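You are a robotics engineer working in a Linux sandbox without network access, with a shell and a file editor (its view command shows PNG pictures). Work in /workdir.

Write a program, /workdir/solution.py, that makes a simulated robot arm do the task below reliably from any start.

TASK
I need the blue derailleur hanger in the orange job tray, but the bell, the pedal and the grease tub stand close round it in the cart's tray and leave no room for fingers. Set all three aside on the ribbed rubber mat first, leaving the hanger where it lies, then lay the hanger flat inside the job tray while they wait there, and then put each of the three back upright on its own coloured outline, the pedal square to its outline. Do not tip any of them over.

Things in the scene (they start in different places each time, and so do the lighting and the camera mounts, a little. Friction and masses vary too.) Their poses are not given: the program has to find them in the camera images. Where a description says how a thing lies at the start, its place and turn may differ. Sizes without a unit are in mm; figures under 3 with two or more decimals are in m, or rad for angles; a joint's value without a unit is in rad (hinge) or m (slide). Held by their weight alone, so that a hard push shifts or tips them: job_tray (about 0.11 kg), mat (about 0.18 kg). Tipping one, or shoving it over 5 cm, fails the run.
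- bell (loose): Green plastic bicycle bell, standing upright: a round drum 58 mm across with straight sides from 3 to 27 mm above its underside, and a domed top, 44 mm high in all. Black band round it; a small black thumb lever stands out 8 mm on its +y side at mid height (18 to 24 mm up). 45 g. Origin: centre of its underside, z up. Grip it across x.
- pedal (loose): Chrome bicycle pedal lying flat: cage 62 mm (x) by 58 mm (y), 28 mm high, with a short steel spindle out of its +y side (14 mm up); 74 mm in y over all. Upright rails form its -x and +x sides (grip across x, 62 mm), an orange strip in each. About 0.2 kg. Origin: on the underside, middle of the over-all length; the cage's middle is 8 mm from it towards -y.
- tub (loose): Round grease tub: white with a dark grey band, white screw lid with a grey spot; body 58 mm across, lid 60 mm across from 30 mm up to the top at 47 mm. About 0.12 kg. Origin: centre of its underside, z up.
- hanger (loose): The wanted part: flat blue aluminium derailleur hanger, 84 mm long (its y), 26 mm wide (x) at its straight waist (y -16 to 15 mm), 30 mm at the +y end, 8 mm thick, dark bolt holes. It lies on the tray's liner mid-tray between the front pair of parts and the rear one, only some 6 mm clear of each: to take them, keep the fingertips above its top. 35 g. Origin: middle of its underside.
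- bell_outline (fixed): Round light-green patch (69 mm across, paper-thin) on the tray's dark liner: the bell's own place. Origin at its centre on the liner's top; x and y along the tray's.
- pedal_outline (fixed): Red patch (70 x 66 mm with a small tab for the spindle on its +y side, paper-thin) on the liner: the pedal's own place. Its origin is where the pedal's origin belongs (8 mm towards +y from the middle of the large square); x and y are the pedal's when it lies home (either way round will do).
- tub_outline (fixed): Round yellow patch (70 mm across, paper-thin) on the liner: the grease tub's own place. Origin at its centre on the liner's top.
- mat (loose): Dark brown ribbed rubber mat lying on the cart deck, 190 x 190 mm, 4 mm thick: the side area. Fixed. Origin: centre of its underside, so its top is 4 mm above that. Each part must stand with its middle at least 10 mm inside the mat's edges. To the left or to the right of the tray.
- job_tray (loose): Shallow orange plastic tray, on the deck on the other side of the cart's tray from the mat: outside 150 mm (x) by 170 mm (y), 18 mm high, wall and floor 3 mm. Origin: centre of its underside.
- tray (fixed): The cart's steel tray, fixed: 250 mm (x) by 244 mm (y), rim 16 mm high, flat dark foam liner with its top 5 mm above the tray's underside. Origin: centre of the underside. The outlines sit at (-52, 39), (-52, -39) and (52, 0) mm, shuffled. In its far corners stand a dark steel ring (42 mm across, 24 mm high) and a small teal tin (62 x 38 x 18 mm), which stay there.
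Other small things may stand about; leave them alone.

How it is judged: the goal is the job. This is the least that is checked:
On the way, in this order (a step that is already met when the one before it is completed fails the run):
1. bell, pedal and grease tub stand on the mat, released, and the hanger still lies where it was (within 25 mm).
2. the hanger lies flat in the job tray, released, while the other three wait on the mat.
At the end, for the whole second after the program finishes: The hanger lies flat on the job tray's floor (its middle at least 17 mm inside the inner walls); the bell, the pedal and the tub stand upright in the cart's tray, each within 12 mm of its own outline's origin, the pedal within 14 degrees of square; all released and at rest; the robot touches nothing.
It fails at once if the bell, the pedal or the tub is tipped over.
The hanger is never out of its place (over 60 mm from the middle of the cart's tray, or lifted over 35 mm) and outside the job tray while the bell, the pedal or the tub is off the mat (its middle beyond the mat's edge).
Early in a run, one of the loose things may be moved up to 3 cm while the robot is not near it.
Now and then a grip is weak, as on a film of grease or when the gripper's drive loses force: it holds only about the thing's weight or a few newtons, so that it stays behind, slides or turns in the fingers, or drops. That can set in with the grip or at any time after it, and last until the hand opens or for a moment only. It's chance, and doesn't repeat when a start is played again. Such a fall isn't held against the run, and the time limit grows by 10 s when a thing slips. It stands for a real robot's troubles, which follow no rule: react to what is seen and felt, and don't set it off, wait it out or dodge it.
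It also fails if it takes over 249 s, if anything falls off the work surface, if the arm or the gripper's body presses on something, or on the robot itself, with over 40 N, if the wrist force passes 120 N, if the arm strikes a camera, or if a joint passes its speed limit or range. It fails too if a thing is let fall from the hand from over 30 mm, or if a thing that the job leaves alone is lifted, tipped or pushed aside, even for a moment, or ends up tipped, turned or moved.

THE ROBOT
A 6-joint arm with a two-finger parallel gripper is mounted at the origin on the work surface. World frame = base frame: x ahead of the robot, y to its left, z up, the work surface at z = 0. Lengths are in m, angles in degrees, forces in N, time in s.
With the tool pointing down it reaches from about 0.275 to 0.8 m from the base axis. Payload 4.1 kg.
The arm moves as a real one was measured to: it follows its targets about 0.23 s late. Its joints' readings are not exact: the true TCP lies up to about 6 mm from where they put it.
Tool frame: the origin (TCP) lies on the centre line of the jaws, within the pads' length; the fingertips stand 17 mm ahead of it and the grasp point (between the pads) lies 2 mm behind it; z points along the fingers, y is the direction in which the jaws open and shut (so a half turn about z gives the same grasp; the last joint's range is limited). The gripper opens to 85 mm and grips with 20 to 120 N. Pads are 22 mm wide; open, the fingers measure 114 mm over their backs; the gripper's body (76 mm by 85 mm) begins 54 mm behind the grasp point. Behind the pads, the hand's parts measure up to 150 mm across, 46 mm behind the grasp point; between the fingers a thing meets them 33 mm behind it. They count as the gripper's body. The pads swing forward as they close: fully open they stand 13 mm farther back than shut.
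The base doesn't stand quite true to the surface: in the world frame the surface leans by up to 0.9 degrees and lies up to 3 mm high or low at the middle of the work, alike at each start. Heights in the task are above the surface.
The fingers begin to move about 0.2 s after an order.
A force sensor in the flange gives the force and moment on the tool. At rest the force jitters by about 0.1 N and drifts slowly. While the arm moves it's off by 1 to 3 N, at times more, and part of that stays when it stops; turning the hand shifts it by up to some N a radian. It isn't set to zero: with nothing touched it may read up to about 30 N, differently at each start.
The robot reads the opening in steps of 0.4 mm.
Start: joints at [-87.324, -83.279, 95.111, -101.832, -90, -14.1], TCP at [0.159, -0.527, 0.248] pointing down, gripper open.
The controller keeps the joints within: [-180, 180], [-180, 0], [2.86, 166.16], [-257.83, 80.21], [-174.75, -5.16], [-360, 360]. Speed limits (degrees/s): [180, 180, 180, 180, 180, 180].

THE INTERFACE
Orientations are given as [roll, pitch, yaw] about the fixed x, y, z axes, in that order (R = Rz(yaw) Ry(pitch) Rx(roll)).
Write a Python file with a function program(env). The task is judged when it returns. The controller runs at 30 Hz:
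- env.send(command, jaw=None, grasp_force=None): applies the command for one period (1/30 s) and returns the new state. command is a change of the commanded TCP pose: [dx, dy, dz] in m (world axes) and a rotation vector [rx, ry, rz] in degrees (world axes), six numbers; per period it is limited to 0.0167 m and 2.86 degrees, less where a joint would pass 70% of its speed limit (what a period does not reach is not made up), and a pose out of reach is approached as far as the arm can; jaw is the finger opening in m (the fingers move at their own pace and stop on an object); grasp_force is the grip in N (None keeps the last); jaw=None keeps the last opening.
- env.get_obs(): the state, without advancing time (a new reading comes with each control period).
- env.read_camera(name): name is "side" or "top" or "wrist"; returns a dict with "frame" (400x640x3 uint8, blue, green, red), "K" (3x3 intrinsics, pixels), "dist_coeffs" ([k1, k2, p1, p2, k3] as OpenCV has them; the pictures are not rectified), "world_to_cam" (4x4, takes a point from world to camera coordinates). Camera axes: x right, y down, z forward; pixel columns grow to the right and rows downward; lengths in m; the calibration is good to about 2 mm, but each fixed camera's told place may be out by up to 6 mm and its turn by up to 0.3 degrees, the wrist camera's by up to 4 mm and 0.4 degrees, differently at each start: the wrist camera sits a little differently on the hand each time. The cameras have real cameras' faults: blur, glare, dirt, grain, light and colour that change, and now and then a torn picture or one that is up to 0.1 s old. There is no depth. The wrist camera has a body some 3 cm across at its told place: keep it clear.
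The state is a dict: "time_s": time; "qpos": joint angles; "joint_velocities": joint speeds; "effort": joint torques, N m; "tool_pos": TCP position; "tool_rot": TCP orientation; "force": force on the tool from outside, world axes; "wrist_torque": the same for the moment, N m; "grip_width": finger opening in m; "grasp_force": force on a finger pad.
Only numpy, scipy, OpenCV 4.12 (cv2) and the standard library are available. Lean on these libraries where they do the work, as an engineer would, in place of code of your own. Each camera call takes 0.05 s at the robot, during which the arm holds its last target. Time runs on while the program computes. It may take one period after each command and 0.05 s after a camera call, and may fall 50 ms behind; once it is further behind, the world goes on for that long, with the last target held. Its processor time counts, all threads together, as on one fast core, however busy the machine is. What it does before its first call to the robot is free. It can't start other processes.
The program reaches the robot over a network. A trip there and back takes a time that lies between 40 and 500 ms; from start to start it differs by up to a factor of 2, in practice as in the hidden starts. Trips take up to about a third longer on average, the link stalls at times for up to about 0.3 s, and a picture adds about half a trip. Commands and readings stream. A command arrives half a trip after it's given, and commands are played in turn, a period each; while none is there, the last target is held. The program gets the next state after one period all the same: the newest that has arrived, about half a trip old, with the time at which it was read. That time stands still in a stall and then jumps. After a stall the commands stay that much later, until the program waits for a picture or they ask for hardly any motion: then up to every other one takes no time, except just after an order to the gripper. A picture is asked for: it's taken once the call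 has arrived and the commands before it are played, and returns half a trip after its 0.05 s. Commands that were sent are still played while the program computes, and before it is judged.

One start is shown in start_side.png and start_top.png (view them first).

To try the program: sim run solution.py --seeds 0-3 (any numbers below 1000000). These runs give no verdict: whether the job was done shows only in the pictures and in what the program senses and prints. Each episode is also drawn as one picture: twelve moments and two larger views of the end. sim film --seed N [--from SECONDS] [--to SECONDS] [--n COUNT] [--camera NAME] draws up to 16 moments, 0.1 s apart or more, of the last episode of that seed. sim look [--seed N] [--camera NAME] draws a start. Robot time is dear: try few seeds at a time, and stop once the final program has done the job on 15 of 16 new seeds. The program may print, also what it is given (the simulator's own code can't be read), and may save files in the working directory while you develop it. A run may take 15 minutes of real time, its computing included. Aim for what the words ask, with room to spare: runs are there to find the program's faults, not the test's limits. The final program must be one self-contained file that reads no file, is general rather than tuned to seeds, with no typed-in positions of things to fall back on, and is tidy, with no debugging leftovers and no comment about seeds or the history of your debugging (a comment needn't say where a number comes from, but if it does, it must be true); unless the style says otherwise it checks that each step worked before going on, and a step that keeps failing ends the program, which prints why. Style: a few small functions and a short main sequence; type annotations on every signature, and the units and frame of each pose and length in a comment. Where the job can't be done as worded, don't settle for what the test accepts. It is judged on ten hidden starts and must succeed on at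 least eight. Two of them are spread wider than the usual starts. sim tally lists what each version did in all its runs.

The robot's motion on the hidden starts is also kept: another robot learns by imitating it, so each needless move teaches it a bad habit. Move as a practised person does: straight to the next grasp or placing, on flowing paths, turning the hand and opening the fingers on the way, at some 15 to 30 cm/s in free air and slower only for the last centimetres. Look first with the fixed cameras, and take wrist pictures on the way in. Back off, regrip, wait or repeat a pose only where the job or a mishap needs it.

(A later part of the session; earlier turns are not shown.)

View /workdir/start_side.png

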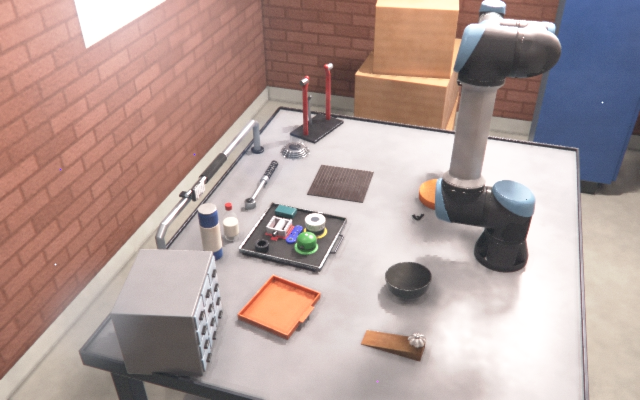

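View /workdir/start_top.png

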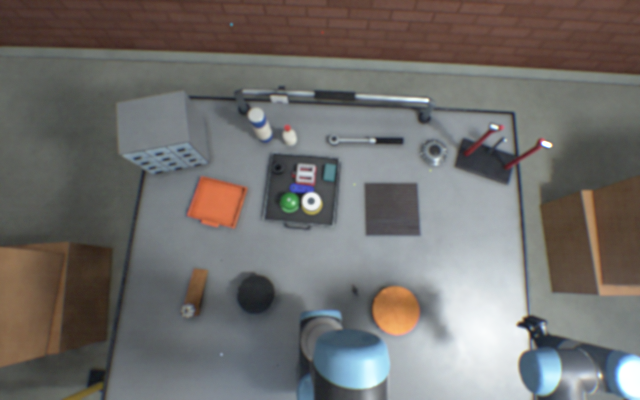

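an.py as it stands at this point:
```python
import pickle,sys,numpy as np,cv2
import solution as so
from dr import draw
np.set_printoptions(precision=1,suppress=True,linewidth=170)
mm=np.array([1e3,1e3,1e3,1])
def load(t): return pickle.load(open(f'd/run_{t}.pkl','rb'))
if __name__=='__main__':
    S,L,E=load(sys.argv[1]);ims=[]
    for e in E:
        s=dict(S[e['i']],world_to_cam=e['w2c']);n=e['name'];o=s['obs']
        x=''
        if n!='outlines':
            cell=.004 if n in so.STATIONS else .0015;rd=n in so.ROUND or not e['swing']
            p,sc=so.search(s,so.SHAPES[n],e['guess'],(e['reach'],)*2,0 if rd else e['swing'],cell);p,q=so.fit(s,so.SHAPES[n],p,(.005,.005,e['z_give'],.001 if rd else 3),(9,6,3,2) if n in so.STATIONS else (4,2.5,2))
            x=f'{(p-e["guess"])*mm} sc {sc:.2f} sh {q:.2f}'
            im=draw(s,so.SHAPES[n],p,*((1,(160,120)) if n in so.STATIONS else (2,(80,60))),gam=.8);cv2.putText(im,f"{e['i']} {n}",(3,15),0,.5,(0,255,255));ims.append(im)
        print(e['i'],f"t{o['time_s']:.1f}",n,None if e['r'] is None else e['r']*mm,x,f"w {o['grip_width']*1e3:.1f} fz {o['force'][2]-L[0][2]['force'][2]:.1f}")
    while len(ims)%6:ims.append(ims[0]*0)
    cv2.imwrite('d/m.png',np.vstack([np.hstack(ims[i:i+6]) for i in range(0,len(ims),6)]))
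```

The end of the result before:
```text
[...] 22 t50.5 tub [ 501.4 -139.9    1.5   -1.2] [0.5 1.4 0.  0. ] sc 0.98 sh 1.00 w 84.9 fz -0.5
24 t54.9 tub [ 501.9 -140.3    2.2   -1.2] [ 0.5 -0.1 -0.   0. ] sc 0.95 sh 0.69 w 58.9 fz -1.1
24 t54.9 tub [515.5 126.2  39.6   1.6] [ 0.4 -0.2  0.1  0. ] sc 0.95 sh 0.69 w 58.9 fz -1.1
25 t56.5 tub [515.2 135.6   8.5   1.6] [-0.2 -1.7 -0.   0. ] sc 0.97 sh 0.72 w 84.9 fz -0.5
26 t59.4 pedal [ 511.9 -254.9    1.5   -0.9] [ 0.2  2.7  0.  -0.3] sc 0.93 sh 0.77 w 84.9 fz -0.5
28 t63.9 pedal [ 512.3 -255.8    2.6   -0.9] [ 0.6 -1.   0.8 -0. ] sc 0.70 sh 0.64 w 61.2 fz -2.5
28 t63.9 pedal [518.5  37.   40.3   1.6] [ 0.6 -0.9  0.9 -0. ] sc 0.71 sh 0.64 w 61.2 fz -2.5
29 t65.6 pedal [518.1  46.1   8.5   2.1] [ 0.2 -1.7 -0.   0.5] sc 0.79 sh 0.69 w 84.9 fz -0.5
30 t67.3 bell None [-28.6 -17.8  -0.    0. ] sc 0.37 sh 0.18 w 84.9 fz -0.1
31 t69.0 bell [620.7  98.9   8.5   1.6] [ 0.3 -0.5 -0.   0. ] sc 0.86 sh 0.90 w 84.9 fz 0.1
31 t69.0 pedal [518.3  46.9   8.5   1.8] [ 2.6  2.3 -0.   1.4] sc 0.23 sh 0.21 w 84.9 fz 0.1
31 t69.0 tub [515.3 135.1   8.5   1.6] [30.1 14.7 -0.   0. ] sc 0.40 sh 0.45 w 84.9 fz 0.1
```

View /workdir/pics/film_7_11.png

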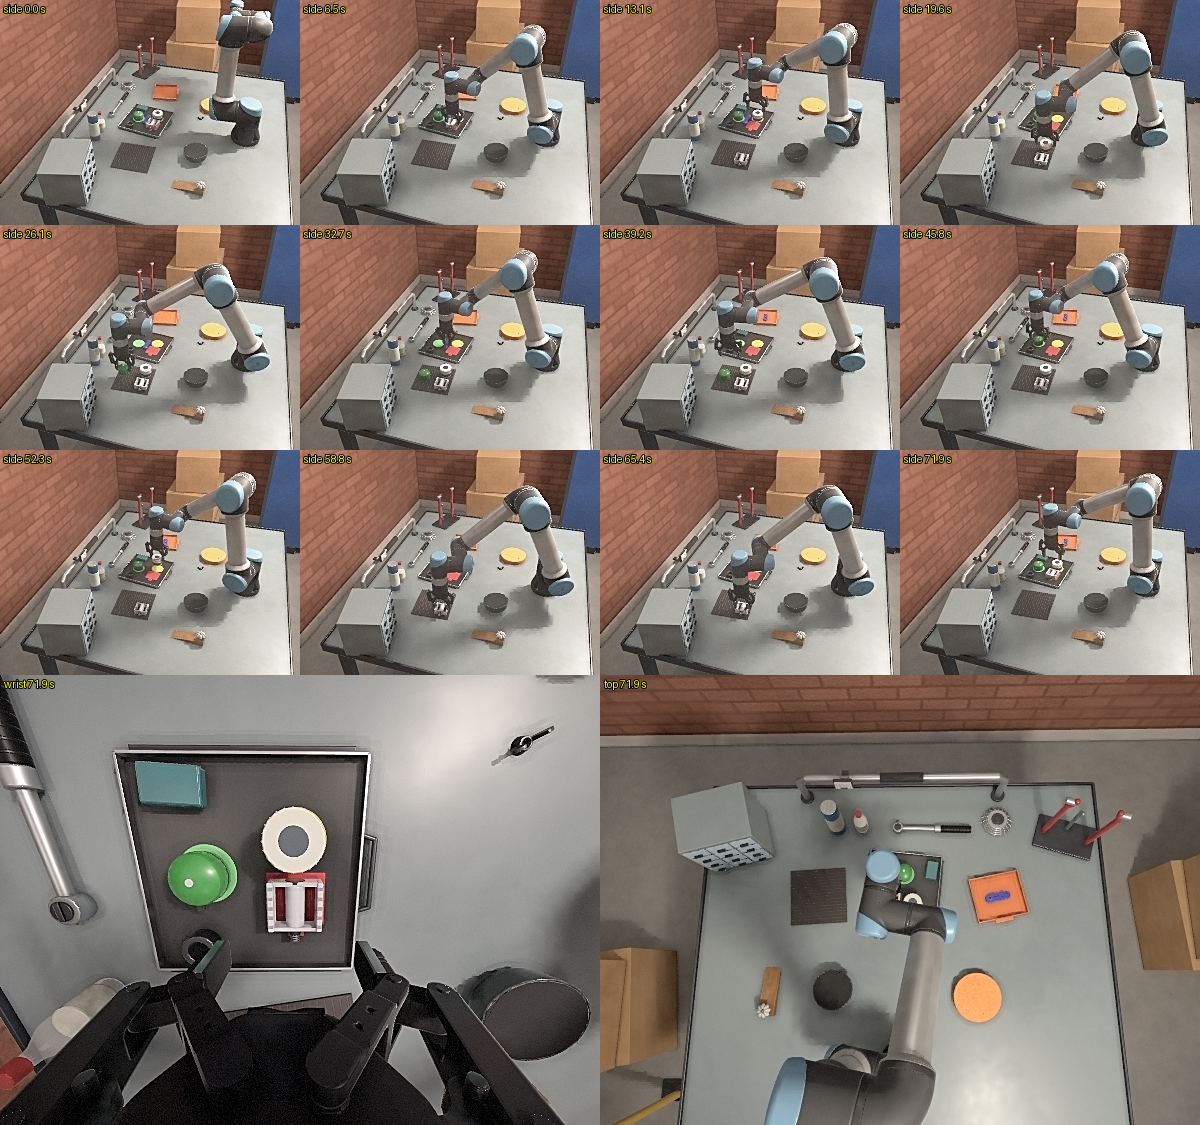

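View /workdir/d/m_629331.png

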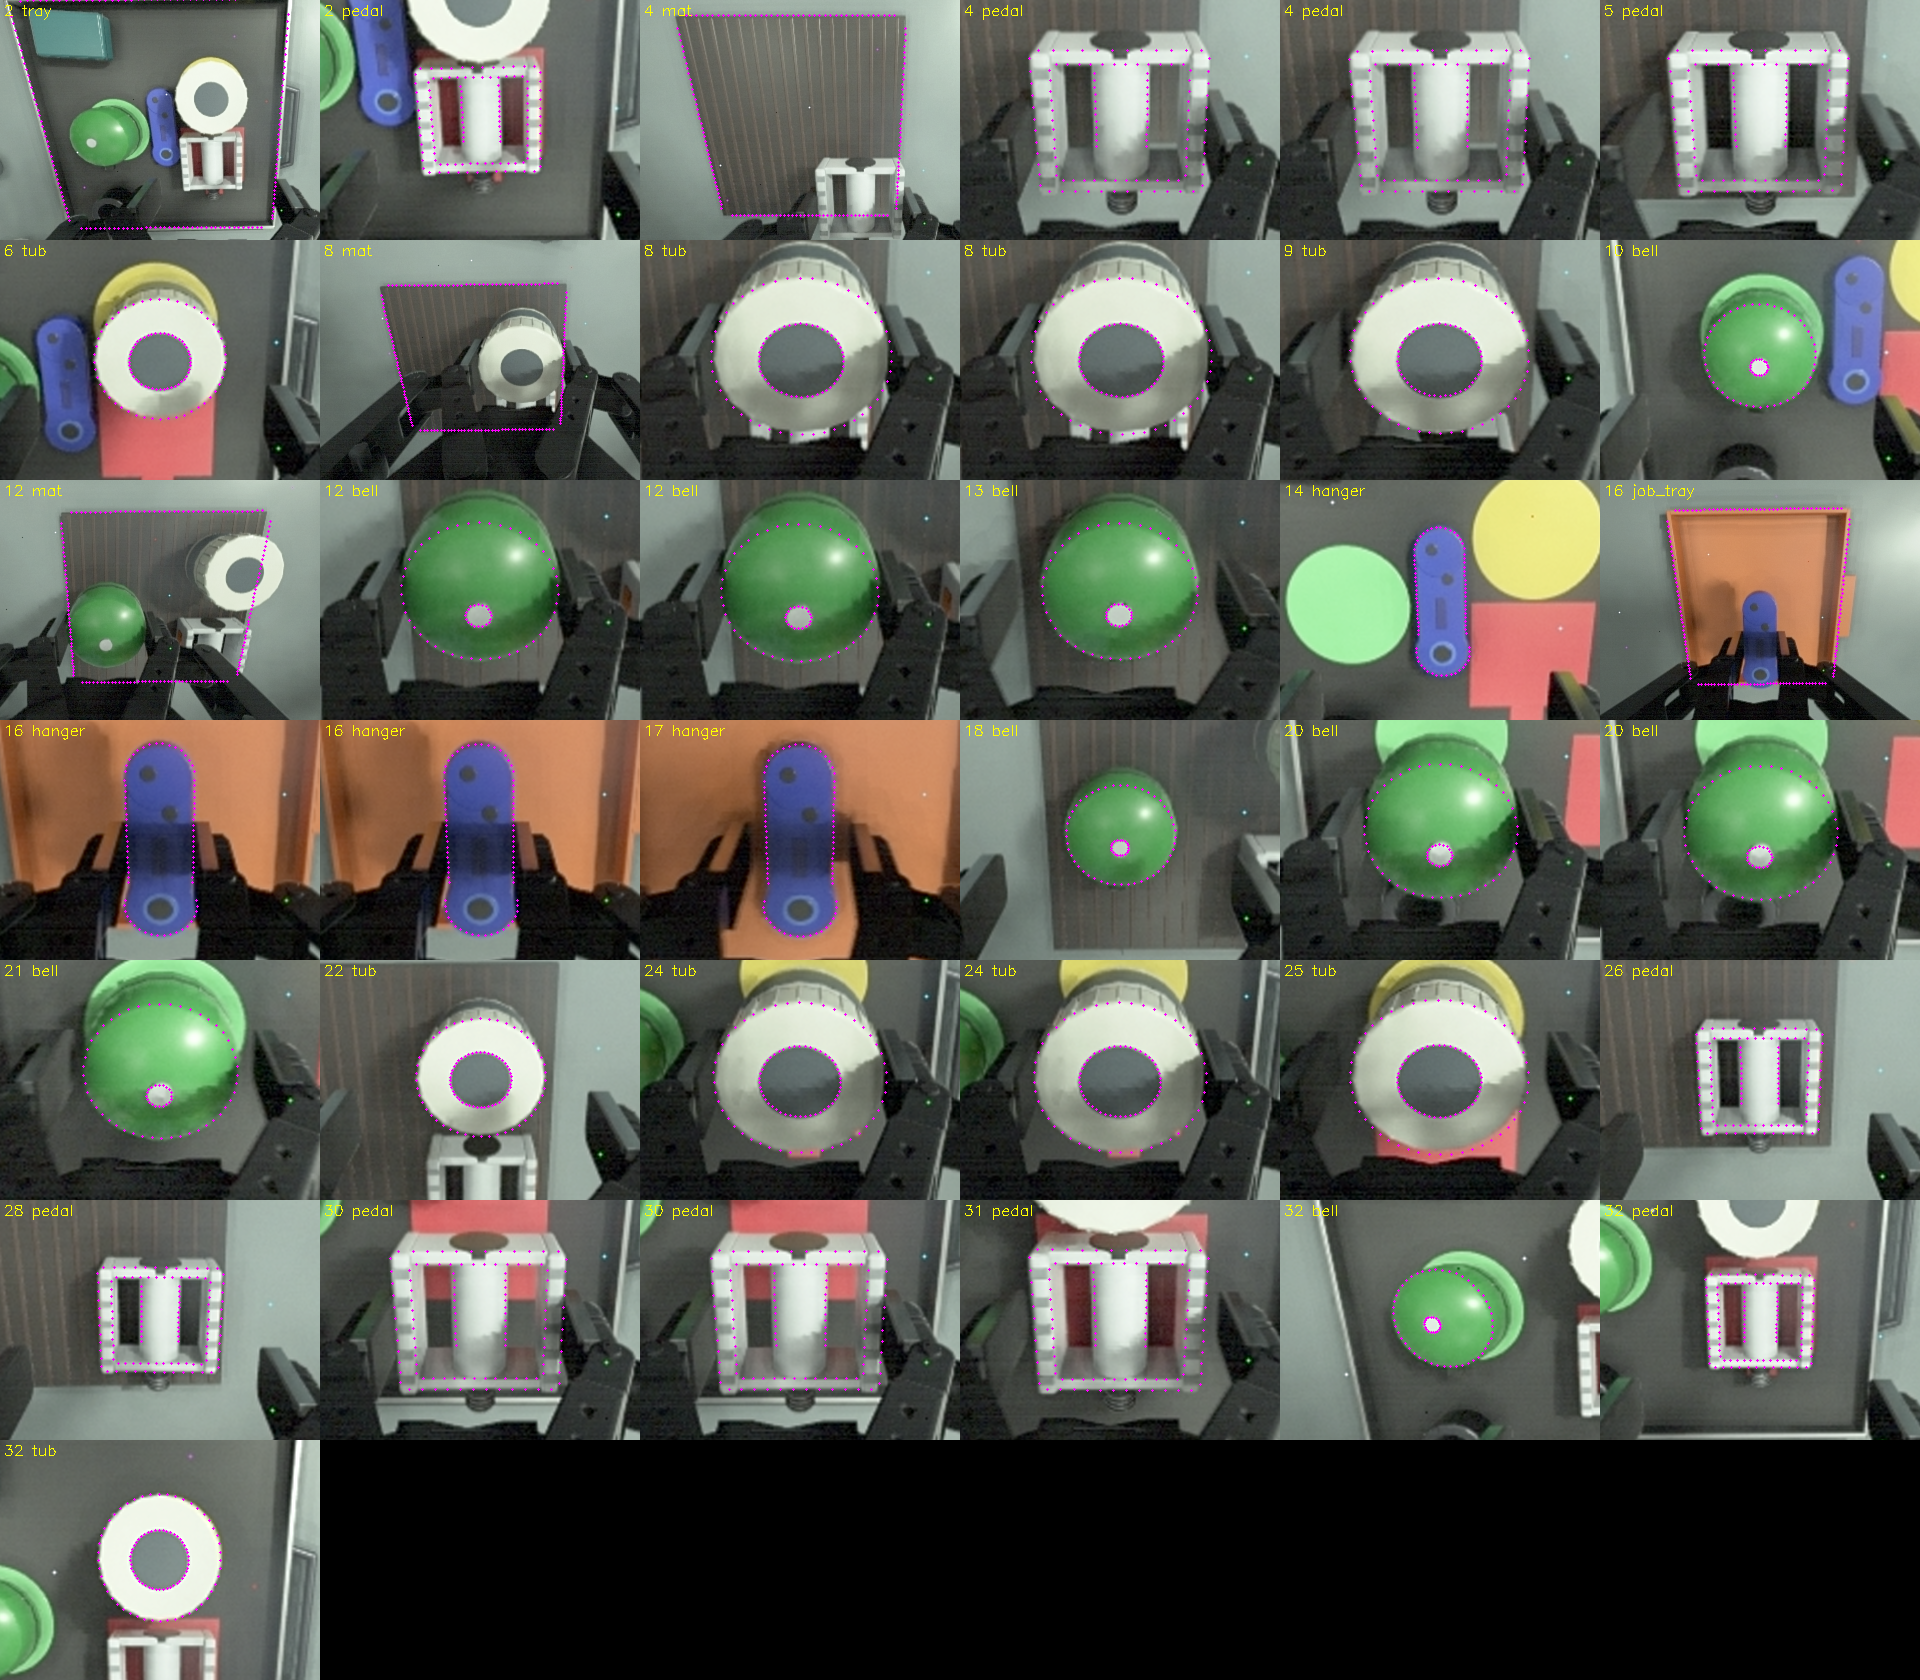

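```bash
cd /workdir; cat > st.py <<'E'
from an import *
ims=[]
for t,i in (('496056',2),('496056',4),('496056',12),('496056',30),('922577',2),('922577',4),('473962',12),('629331',12),('473962',16)):
    S,L,E=load(t);e=[e for e in E if e['i']==i][0];s=dict(S[i],world_to_cam=e['w2c']);im=(255*(s['frame']/255)**.7).astype(np.uint8)
    p=e['r'] if e['r'] is not None else e['guess']
    for q in so.project(s,so.join(*so.SHAPES[e['name']]).points@so.turn(p[3]).T+p[:3]).round().astype(int)[::2]:cv2.circle(im,tuple(q.tolist()),1,(255,0,255),-1)
    ims.append(im)
cv2.imwrite('d/m.png',np.vstack([np.hstack(ims[i:i+3]) for i in (0,3,6)]))
E
python3 st.py
```

View /workdir/d/m.png

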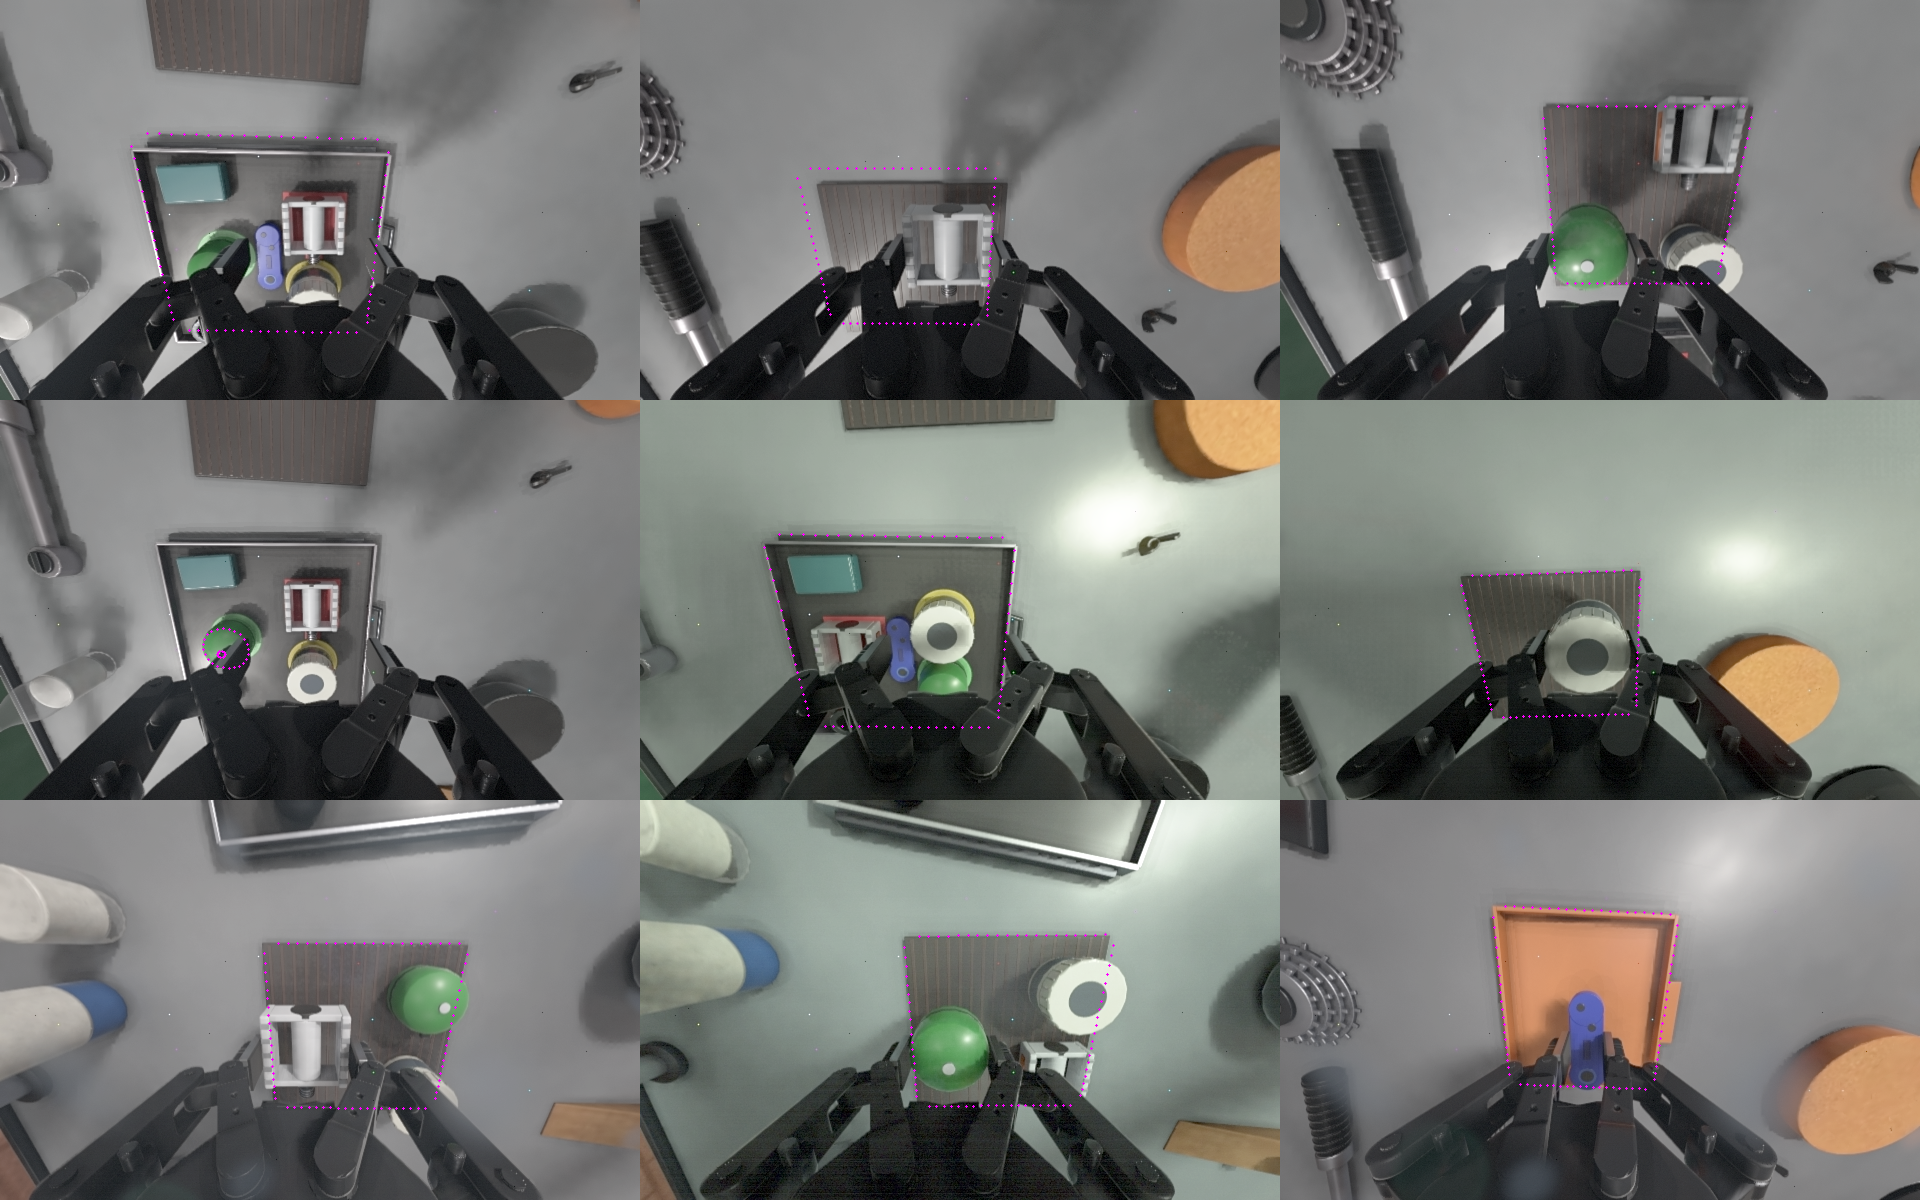

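```bash
cd /workdir; cat > st2.py <<'E'
from an import *
TEAL=-so.RED
for t in ('858070','473962','629331','922577','496056'):
    S,L,E=load(t);e=[e for e in E if e['name']=='outlines'][0];s=dict(S[e['i']],world_to_cam=e['w2c']);tr=e['r']
    sh=[so.box(.062,.038,.018,TEAL)];p,sc=so.search(s,sh,so.beside(tr,.085,-.085,.005),(.02,.02),10,.0015);p,q=so.fit(s,sh,p,(.005,.005,1e-5,3));print(t,'tin',so.seen_from(tr,p)*1e3,p[3]-tr[3],sc,q)
    F=np.array([o['force'][2] for c,j,o in L]);T=np.array([o['time_s'] for c,j,o in L])
    print([(round(T[k],1).item(),round(F[k]-np.median(F)).real) for k in range(5,len(F)-5) if F[k]-np.median(F)>5 and F[k]==F[max(0,k-20):k+20].max()])
    o=S[1]['obs'];h=np.r_[o['tool_pos'],o['tool_rot'][2]+90];print('eye',so.seen_from(h,so.camera_place(S[1]))*1e3,'err',so.seen_from(h,so.fit(S[1],so.SHAPES['open_pads'],h,(.004,.004,.004,1e-3),(9,6,3,2))[0])*1e3)
for t,a,b in (('629331',57.5,62.5),('922577',49,54)):
    S,L,E=load(t)
    for c,j,o in L[::3]:
        if a<o['time_s']<b:print(round(o['time_s'],2),j,o['tool_pos']*1e3,round(o['grip_width']*1e3,1),round(o['grasp_force'],1),o['force'])
E
python3 st2.py
```

```text
858070 tin [ 62.  -92.3   5. ] 3.3871953053336137 0.8092830181121826 0.8125
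[(6.1, 11), (14.1, 7), (21.4, 34), (24.5, 11), (28.9, 7), (38.0, 5), (45.3, 8), (52.7, 9)]
eye [ -6.1 -73.5 125.5] err [2.8 2.4 1. ]
473962 tin [ 66.9 -89.    5. ] 5.178854701660045 0.9182257652282715 0.8541666666666666
[(6.4, 11), (15.2, 10), (23.2, 7), (26.3, 22), (31.4, 5), (49.2, 9), (57.7, 6)]
eye [ -6.1 -73.5 125.5] err [1.6 1.7 1.1]
629331 tin [ 69.9 -91.6   5. ] -3.8610340493113373 0.9325189590454102 0.9166666666666666
[(7.0, 9), (15.7, 9), (23.9, 6), (41.9, 7), (50.1, 8), (64.8, 6)]
eye [ -6.1 -73.5 125.5] err [-0.9  3.9 -0.7]
922577 tin [ 65.8 -90.6   5. ] 1.9283622296908742 0.925627589225769 0.9166666666666666
[(6.6, 9), (15.4, 11), (23.7, 8), (32.4, 5), (42.3, 8), (56.5, 8), (65.0, 9)]
eye [ -6.1 -73.5 125.5] err [ 0.1  0.  -2.5]
496056 tin [ 68.  -89.9   5. ] 3.1896278168456087 0.9177389740943909 0.9791666666666666
[(7.4, 10), (16.5, 9), (25.2, 6), (34.0, 6), (44.5, 8), (52.9, 8), (61.6, 7)]
eye [ -6.1 -73.5 125.5] err [-0.   0.5  2.2]
57.51 None [485.1 323.1  75.4] 84.9 0.0 [-5.4  2.9 -2.9]
57.59 0 [485.  322.9  64.8] 84.9 0.0 [-5.8  3.8 -3.4]
57.73 0 [484.9 322.6  50.5] 84.9 0.0 [-5.6  4.1 -3.3]
57.83 0 [484.8 322.6  43.6] 84.9 0.0 [-5.   3.2 -3.6]
57.92 0 [484.7 322.5  40.5] 84.9 0.0 [-5.6  3.8 -3.7]
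58.02 0 [484.7 322.5  38.9] 84.9 0.0 [-5.3  3.6 -3.2]
58.63 None [484.9 322.5  37.8] 61.6 12.0 [-4.8  3.4 -1.8]
58.77 None [484.9 322.5  37.8] 61.6 11.8 [-4.5  3.2 -1.8]
58.88 None [484.8 322.5  37.8] 61.6 11.8 [-4.5  3.3 -2. ]
58.98 None [484.9 322.5  37.8] 61.6 11.8 [-4.6  3.2 -1.8]
59.08 None [484.9 322.5  37.8] 61.6 11.8 [-4.8  3.3 -1.8]
59.11 None [484.9 322.5  37.8] 61.6 11.8 [-4.7  3.2 -1.9]
59.27 None [484.8 322.5  37.8] 61.6 11.8 [-4.5  3.3 -1.9]
59.35 None [484.9 322.5  37.8] 61.6 11.8 [-4.7  3.4 -1.8]
59.47 None [484.9 322.5  37.8] 61.6 11.8 [-4.7  3.2 -1.8]
59.52 None [484.9 322.5  37.8] 61.6 11.8 [-4.6  3.1 -1.9]
59.67 None [484.9 322.5  37.8] 61.6 11.8 [-4.7  3.2 -2. ]
59.76 None [484.9 322.5  37.8] 61.6 11.8 [-4.6  3.3 -1.8]
59.86 None [484.9 322.5  37.8] 61.6 11.8 [-4.6  3.3 -1.6]
59.94 None [484.8 322.5  37.7] 61.6 11.8 [-4.5  3.3 -1.8]
60.05 None [484.8 322.5  37.8] 61.6 11.7 [-4.6  3.2 -3.5]
60.17 None [484.6 322.4  39.5] 61.6 10.2 [-5.2  3.3 -5. ]
60.27 None [484.6 322.3  44.5] 61.6 7.2 [-5.3  3.8 -4.9]
60.37 None [485.  321.1  53.3] 53.7 0.0 [-5.1  3.  -3. ]
60.47 None [485.4 317.3  61.5] 38.3 0.0 [-5.   4.9 -3.3]
60.57 None [486.6 306.7  68.2] 22.5 0.0 [-5.   5.  -2.7]
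60.64 None [488.1 293.5  71.5] 10.3 0.0 [-5.4  5.3 -2.4]
60.73 0.085 [490.3 273.1  73.7] 0.0 0.0 [-5.   4.5 -3.8]
60.83 0.085 [493.1 247.9  74.8] 0.0 0.0 [-4.6  3.8 -3.4]
60.94 0.085 [496.1 219.5  75.4] 0.0 0.0 [-5.9  2.6 -3.1]
61.03 0.085 [498.1 197.7  75.5] 0.0 0.0 [-5.2  3.1 -3.2]
61.12 0.085 [499.4 181.4  75.6] 0.0 0.0 [-4.7  2.2 -2.5]
61.25 0.085 [500.2 169.4  75.8] 0.0 0.0 [-5.9  2.5 -3.7]
61.37 0.085 [500.3 165.7  76.8] 12.2 0.0 [-5.5  3.1 -3.5]
61.47 0.085 [499.9 169.1  79.5] 26.9 0.0 [-5.5  3.3 -3.1]
61.53 0.085 [499.4 175.9  81.8] 37.1 0.0 [-5.4  2.5 -3.6]
61.63 0.085 [498.  192.9  85.2] 51.7 0.0 [-5.9  2.6 -3.2]
61.76 0.085 [495.6 221.6  88.6] 69.9 0.0 [-6.4  3.2 -2.6]
61.88 0.085 [492.9 251.5  91.4] 84.5 0.0 [-5.4  3.1 -3.4]
61.97 None [490.6 274.   93.3] 84.9 0.0 [-4.7  2.8 -3.7]
49.08 0.085 [ 403.2 -256.1   78.2] 84.9 0.0 [-7.1  1.9 -1.4]
49.16 None [ 403.3 -256.4   71.1] 84.9 0.0 [-8.2  1.6 -1.2]
49.26 0 [ 403.4 -256.6   59.3] 84.9 0.0 [-8.5  1.1 -2.1]
49.36 0 [ 403.3 -256.7   47.4] 84.9 0.0 [-7.7  1.  -1.5]
49.46 0 [ 403.2 -256.6   38.4] 84.9 0.0 [-8.   0.8 -1.4]
49.58 0 [ 403.1 -256.6   32.4] 84.9 0.0 [-6.9  1.3 -2.4]
49.67 0 [ 403.1 -256.6   30. ] 84.9 0.0 [-7.5  0.9 -2.4]
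50.34 None [ 403.1 -256.6   28. ] 57.3 2.9 [-7.7  0.9 -1.8]
50.42 None [ 403.1 -256.6   28. ] 57.3 2.9 [-7.6  0.9 -1.7]
50.53 None [ 403.1 -256.6   28. ] 57.3 2.9 [-7.5  0.9 -1.7]
50.64 None [ 403.1 -256.6   28. ] 57.3 2.9 [-7.6  0.9 -1.6]
50.73 None [ 403.1 -256.6   28. ] 57.3 2.9 [-7.6  0.8 -1.6]
50.83 None [ 403.1 -256.6   28. ] 57.3 2.9 [-7.5  0.9 -1.6]
50.94 None [ 403.1 -256.6   28. ] 57.3 2.9 [-7.7  0.9 -1.7]
51.04 None [ 403.1 -256.6   28. ] 57.3 2.9 [-7.6  0.7 -1.7]
51.13 None [ 403.1 -256.6   28. ] 57.3 2.9 [-7.6  1.1 -1.9]
51.19 None [ 403.1 -256.6   28. ] 57.3 2.9 [-7.6  1.  -1.6]
51.33 None [ 403.1 -256.6   28. ] 57.3 2.9 [-7.6  0.9 -1.6]
51.42 None [ 403.1 -256.6   28. ] 57.3 2.9 [-7.6  0.9 -1.7]
51.51 None [ 403.1 -256.6   28. ] 57.3 2.9 [-7.5  1.1 -1.6]
51.64 None [ 403.1 -256.6   28. ] 57.3 2.9 [-7.5  0.8 -2.1]
51.71 None [ 403.1 -256.6   28.1] 57.3 2.7 [-7.6  0.9 -2.2]
51.79 None [ 403.  -256.5   29. ] 57.3 2.6 [-7.6  0.7 -2.2]
51.94 None [ 403.  -256.4   34.7] 57.3 1.9 [-8.   1.7 -2.5]
51.99 None [ 403.2 -256.1   38.7] 57.3 2.6 [-7.7  0.8 -3. ]
52.14 None [ 405.9 -249.1   52.9] 45.8 2.2 [-9.   0.8  1.4]
52.23 None [ 409.6 -238.3   58.8] 32.8 0.0 [-7.9 -0.5 -2.2]
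52.34 None [ 417.3 -215.5   63.1] 14.2 0.0 [-8.   0.1 -2.2]
52.44 None [ 425.2 -192.    64.7] 0.4 0.0 [-8.2  0.1 -2. ]
52.54 0.085 [ 433.6 -166.8   65.5] 0.0 0.0 [-8.1  0.5 -1.5]
52.64 0.085 [ 442.  -141.    65.8] 0.0 0.0 [-7.6  0.7 -2.2]
52.71 0.085 [ 447.3 -124.5   65.9] 0.0 0.0 [-7.2  1.7 -3. ]
52.83 0.085 [455.1 -99.4  66. ] 0.0 0.0 [-7.2  2.3 -1.8]
52.92 0.085 [458.3 -88.2  66. ] 0.0 0.0 [-7.1  1.8 -2.5]
53.04 0.085 [460.2 -81.1  66.2] 0.0 0.0 [-8.1  1.2 -2. ]
53.12 0.085 [460.4 -79.7  67. ] 8.3 0.0 [-7.6  1.7 -2.5]
53.23 0.085 [459.  -84.3  69.8] 25.7 0.0 [-7.6  2.6 -2.5]
53.35 0.085 [454.3 -99.6  73.5] 43.1 0.0 [-7.4  2.6 -1.5]
53.4 0.085 [ 451.5 -109.1   74.9] 50.6 0.0 [-7.4  1.5 -1.6]
53.53 0.085 [ 442.2 -139.3   78. ] 69.9 0.0 [-8.1  1.2 -1.7]
53.58 0.085 [ 438.3 -151.8   79. ] 76.6 0.0 [-7.1  1.3 -1.2]
53.67 0.085 [ 431.  -175.1   80.8] 84.9 0.0 [-7.7  0.3 -1.8]
53.79 None [ 421.6 -204.    82.9] 84.9 0.0 [-8.3  0.8 -3.5]
```

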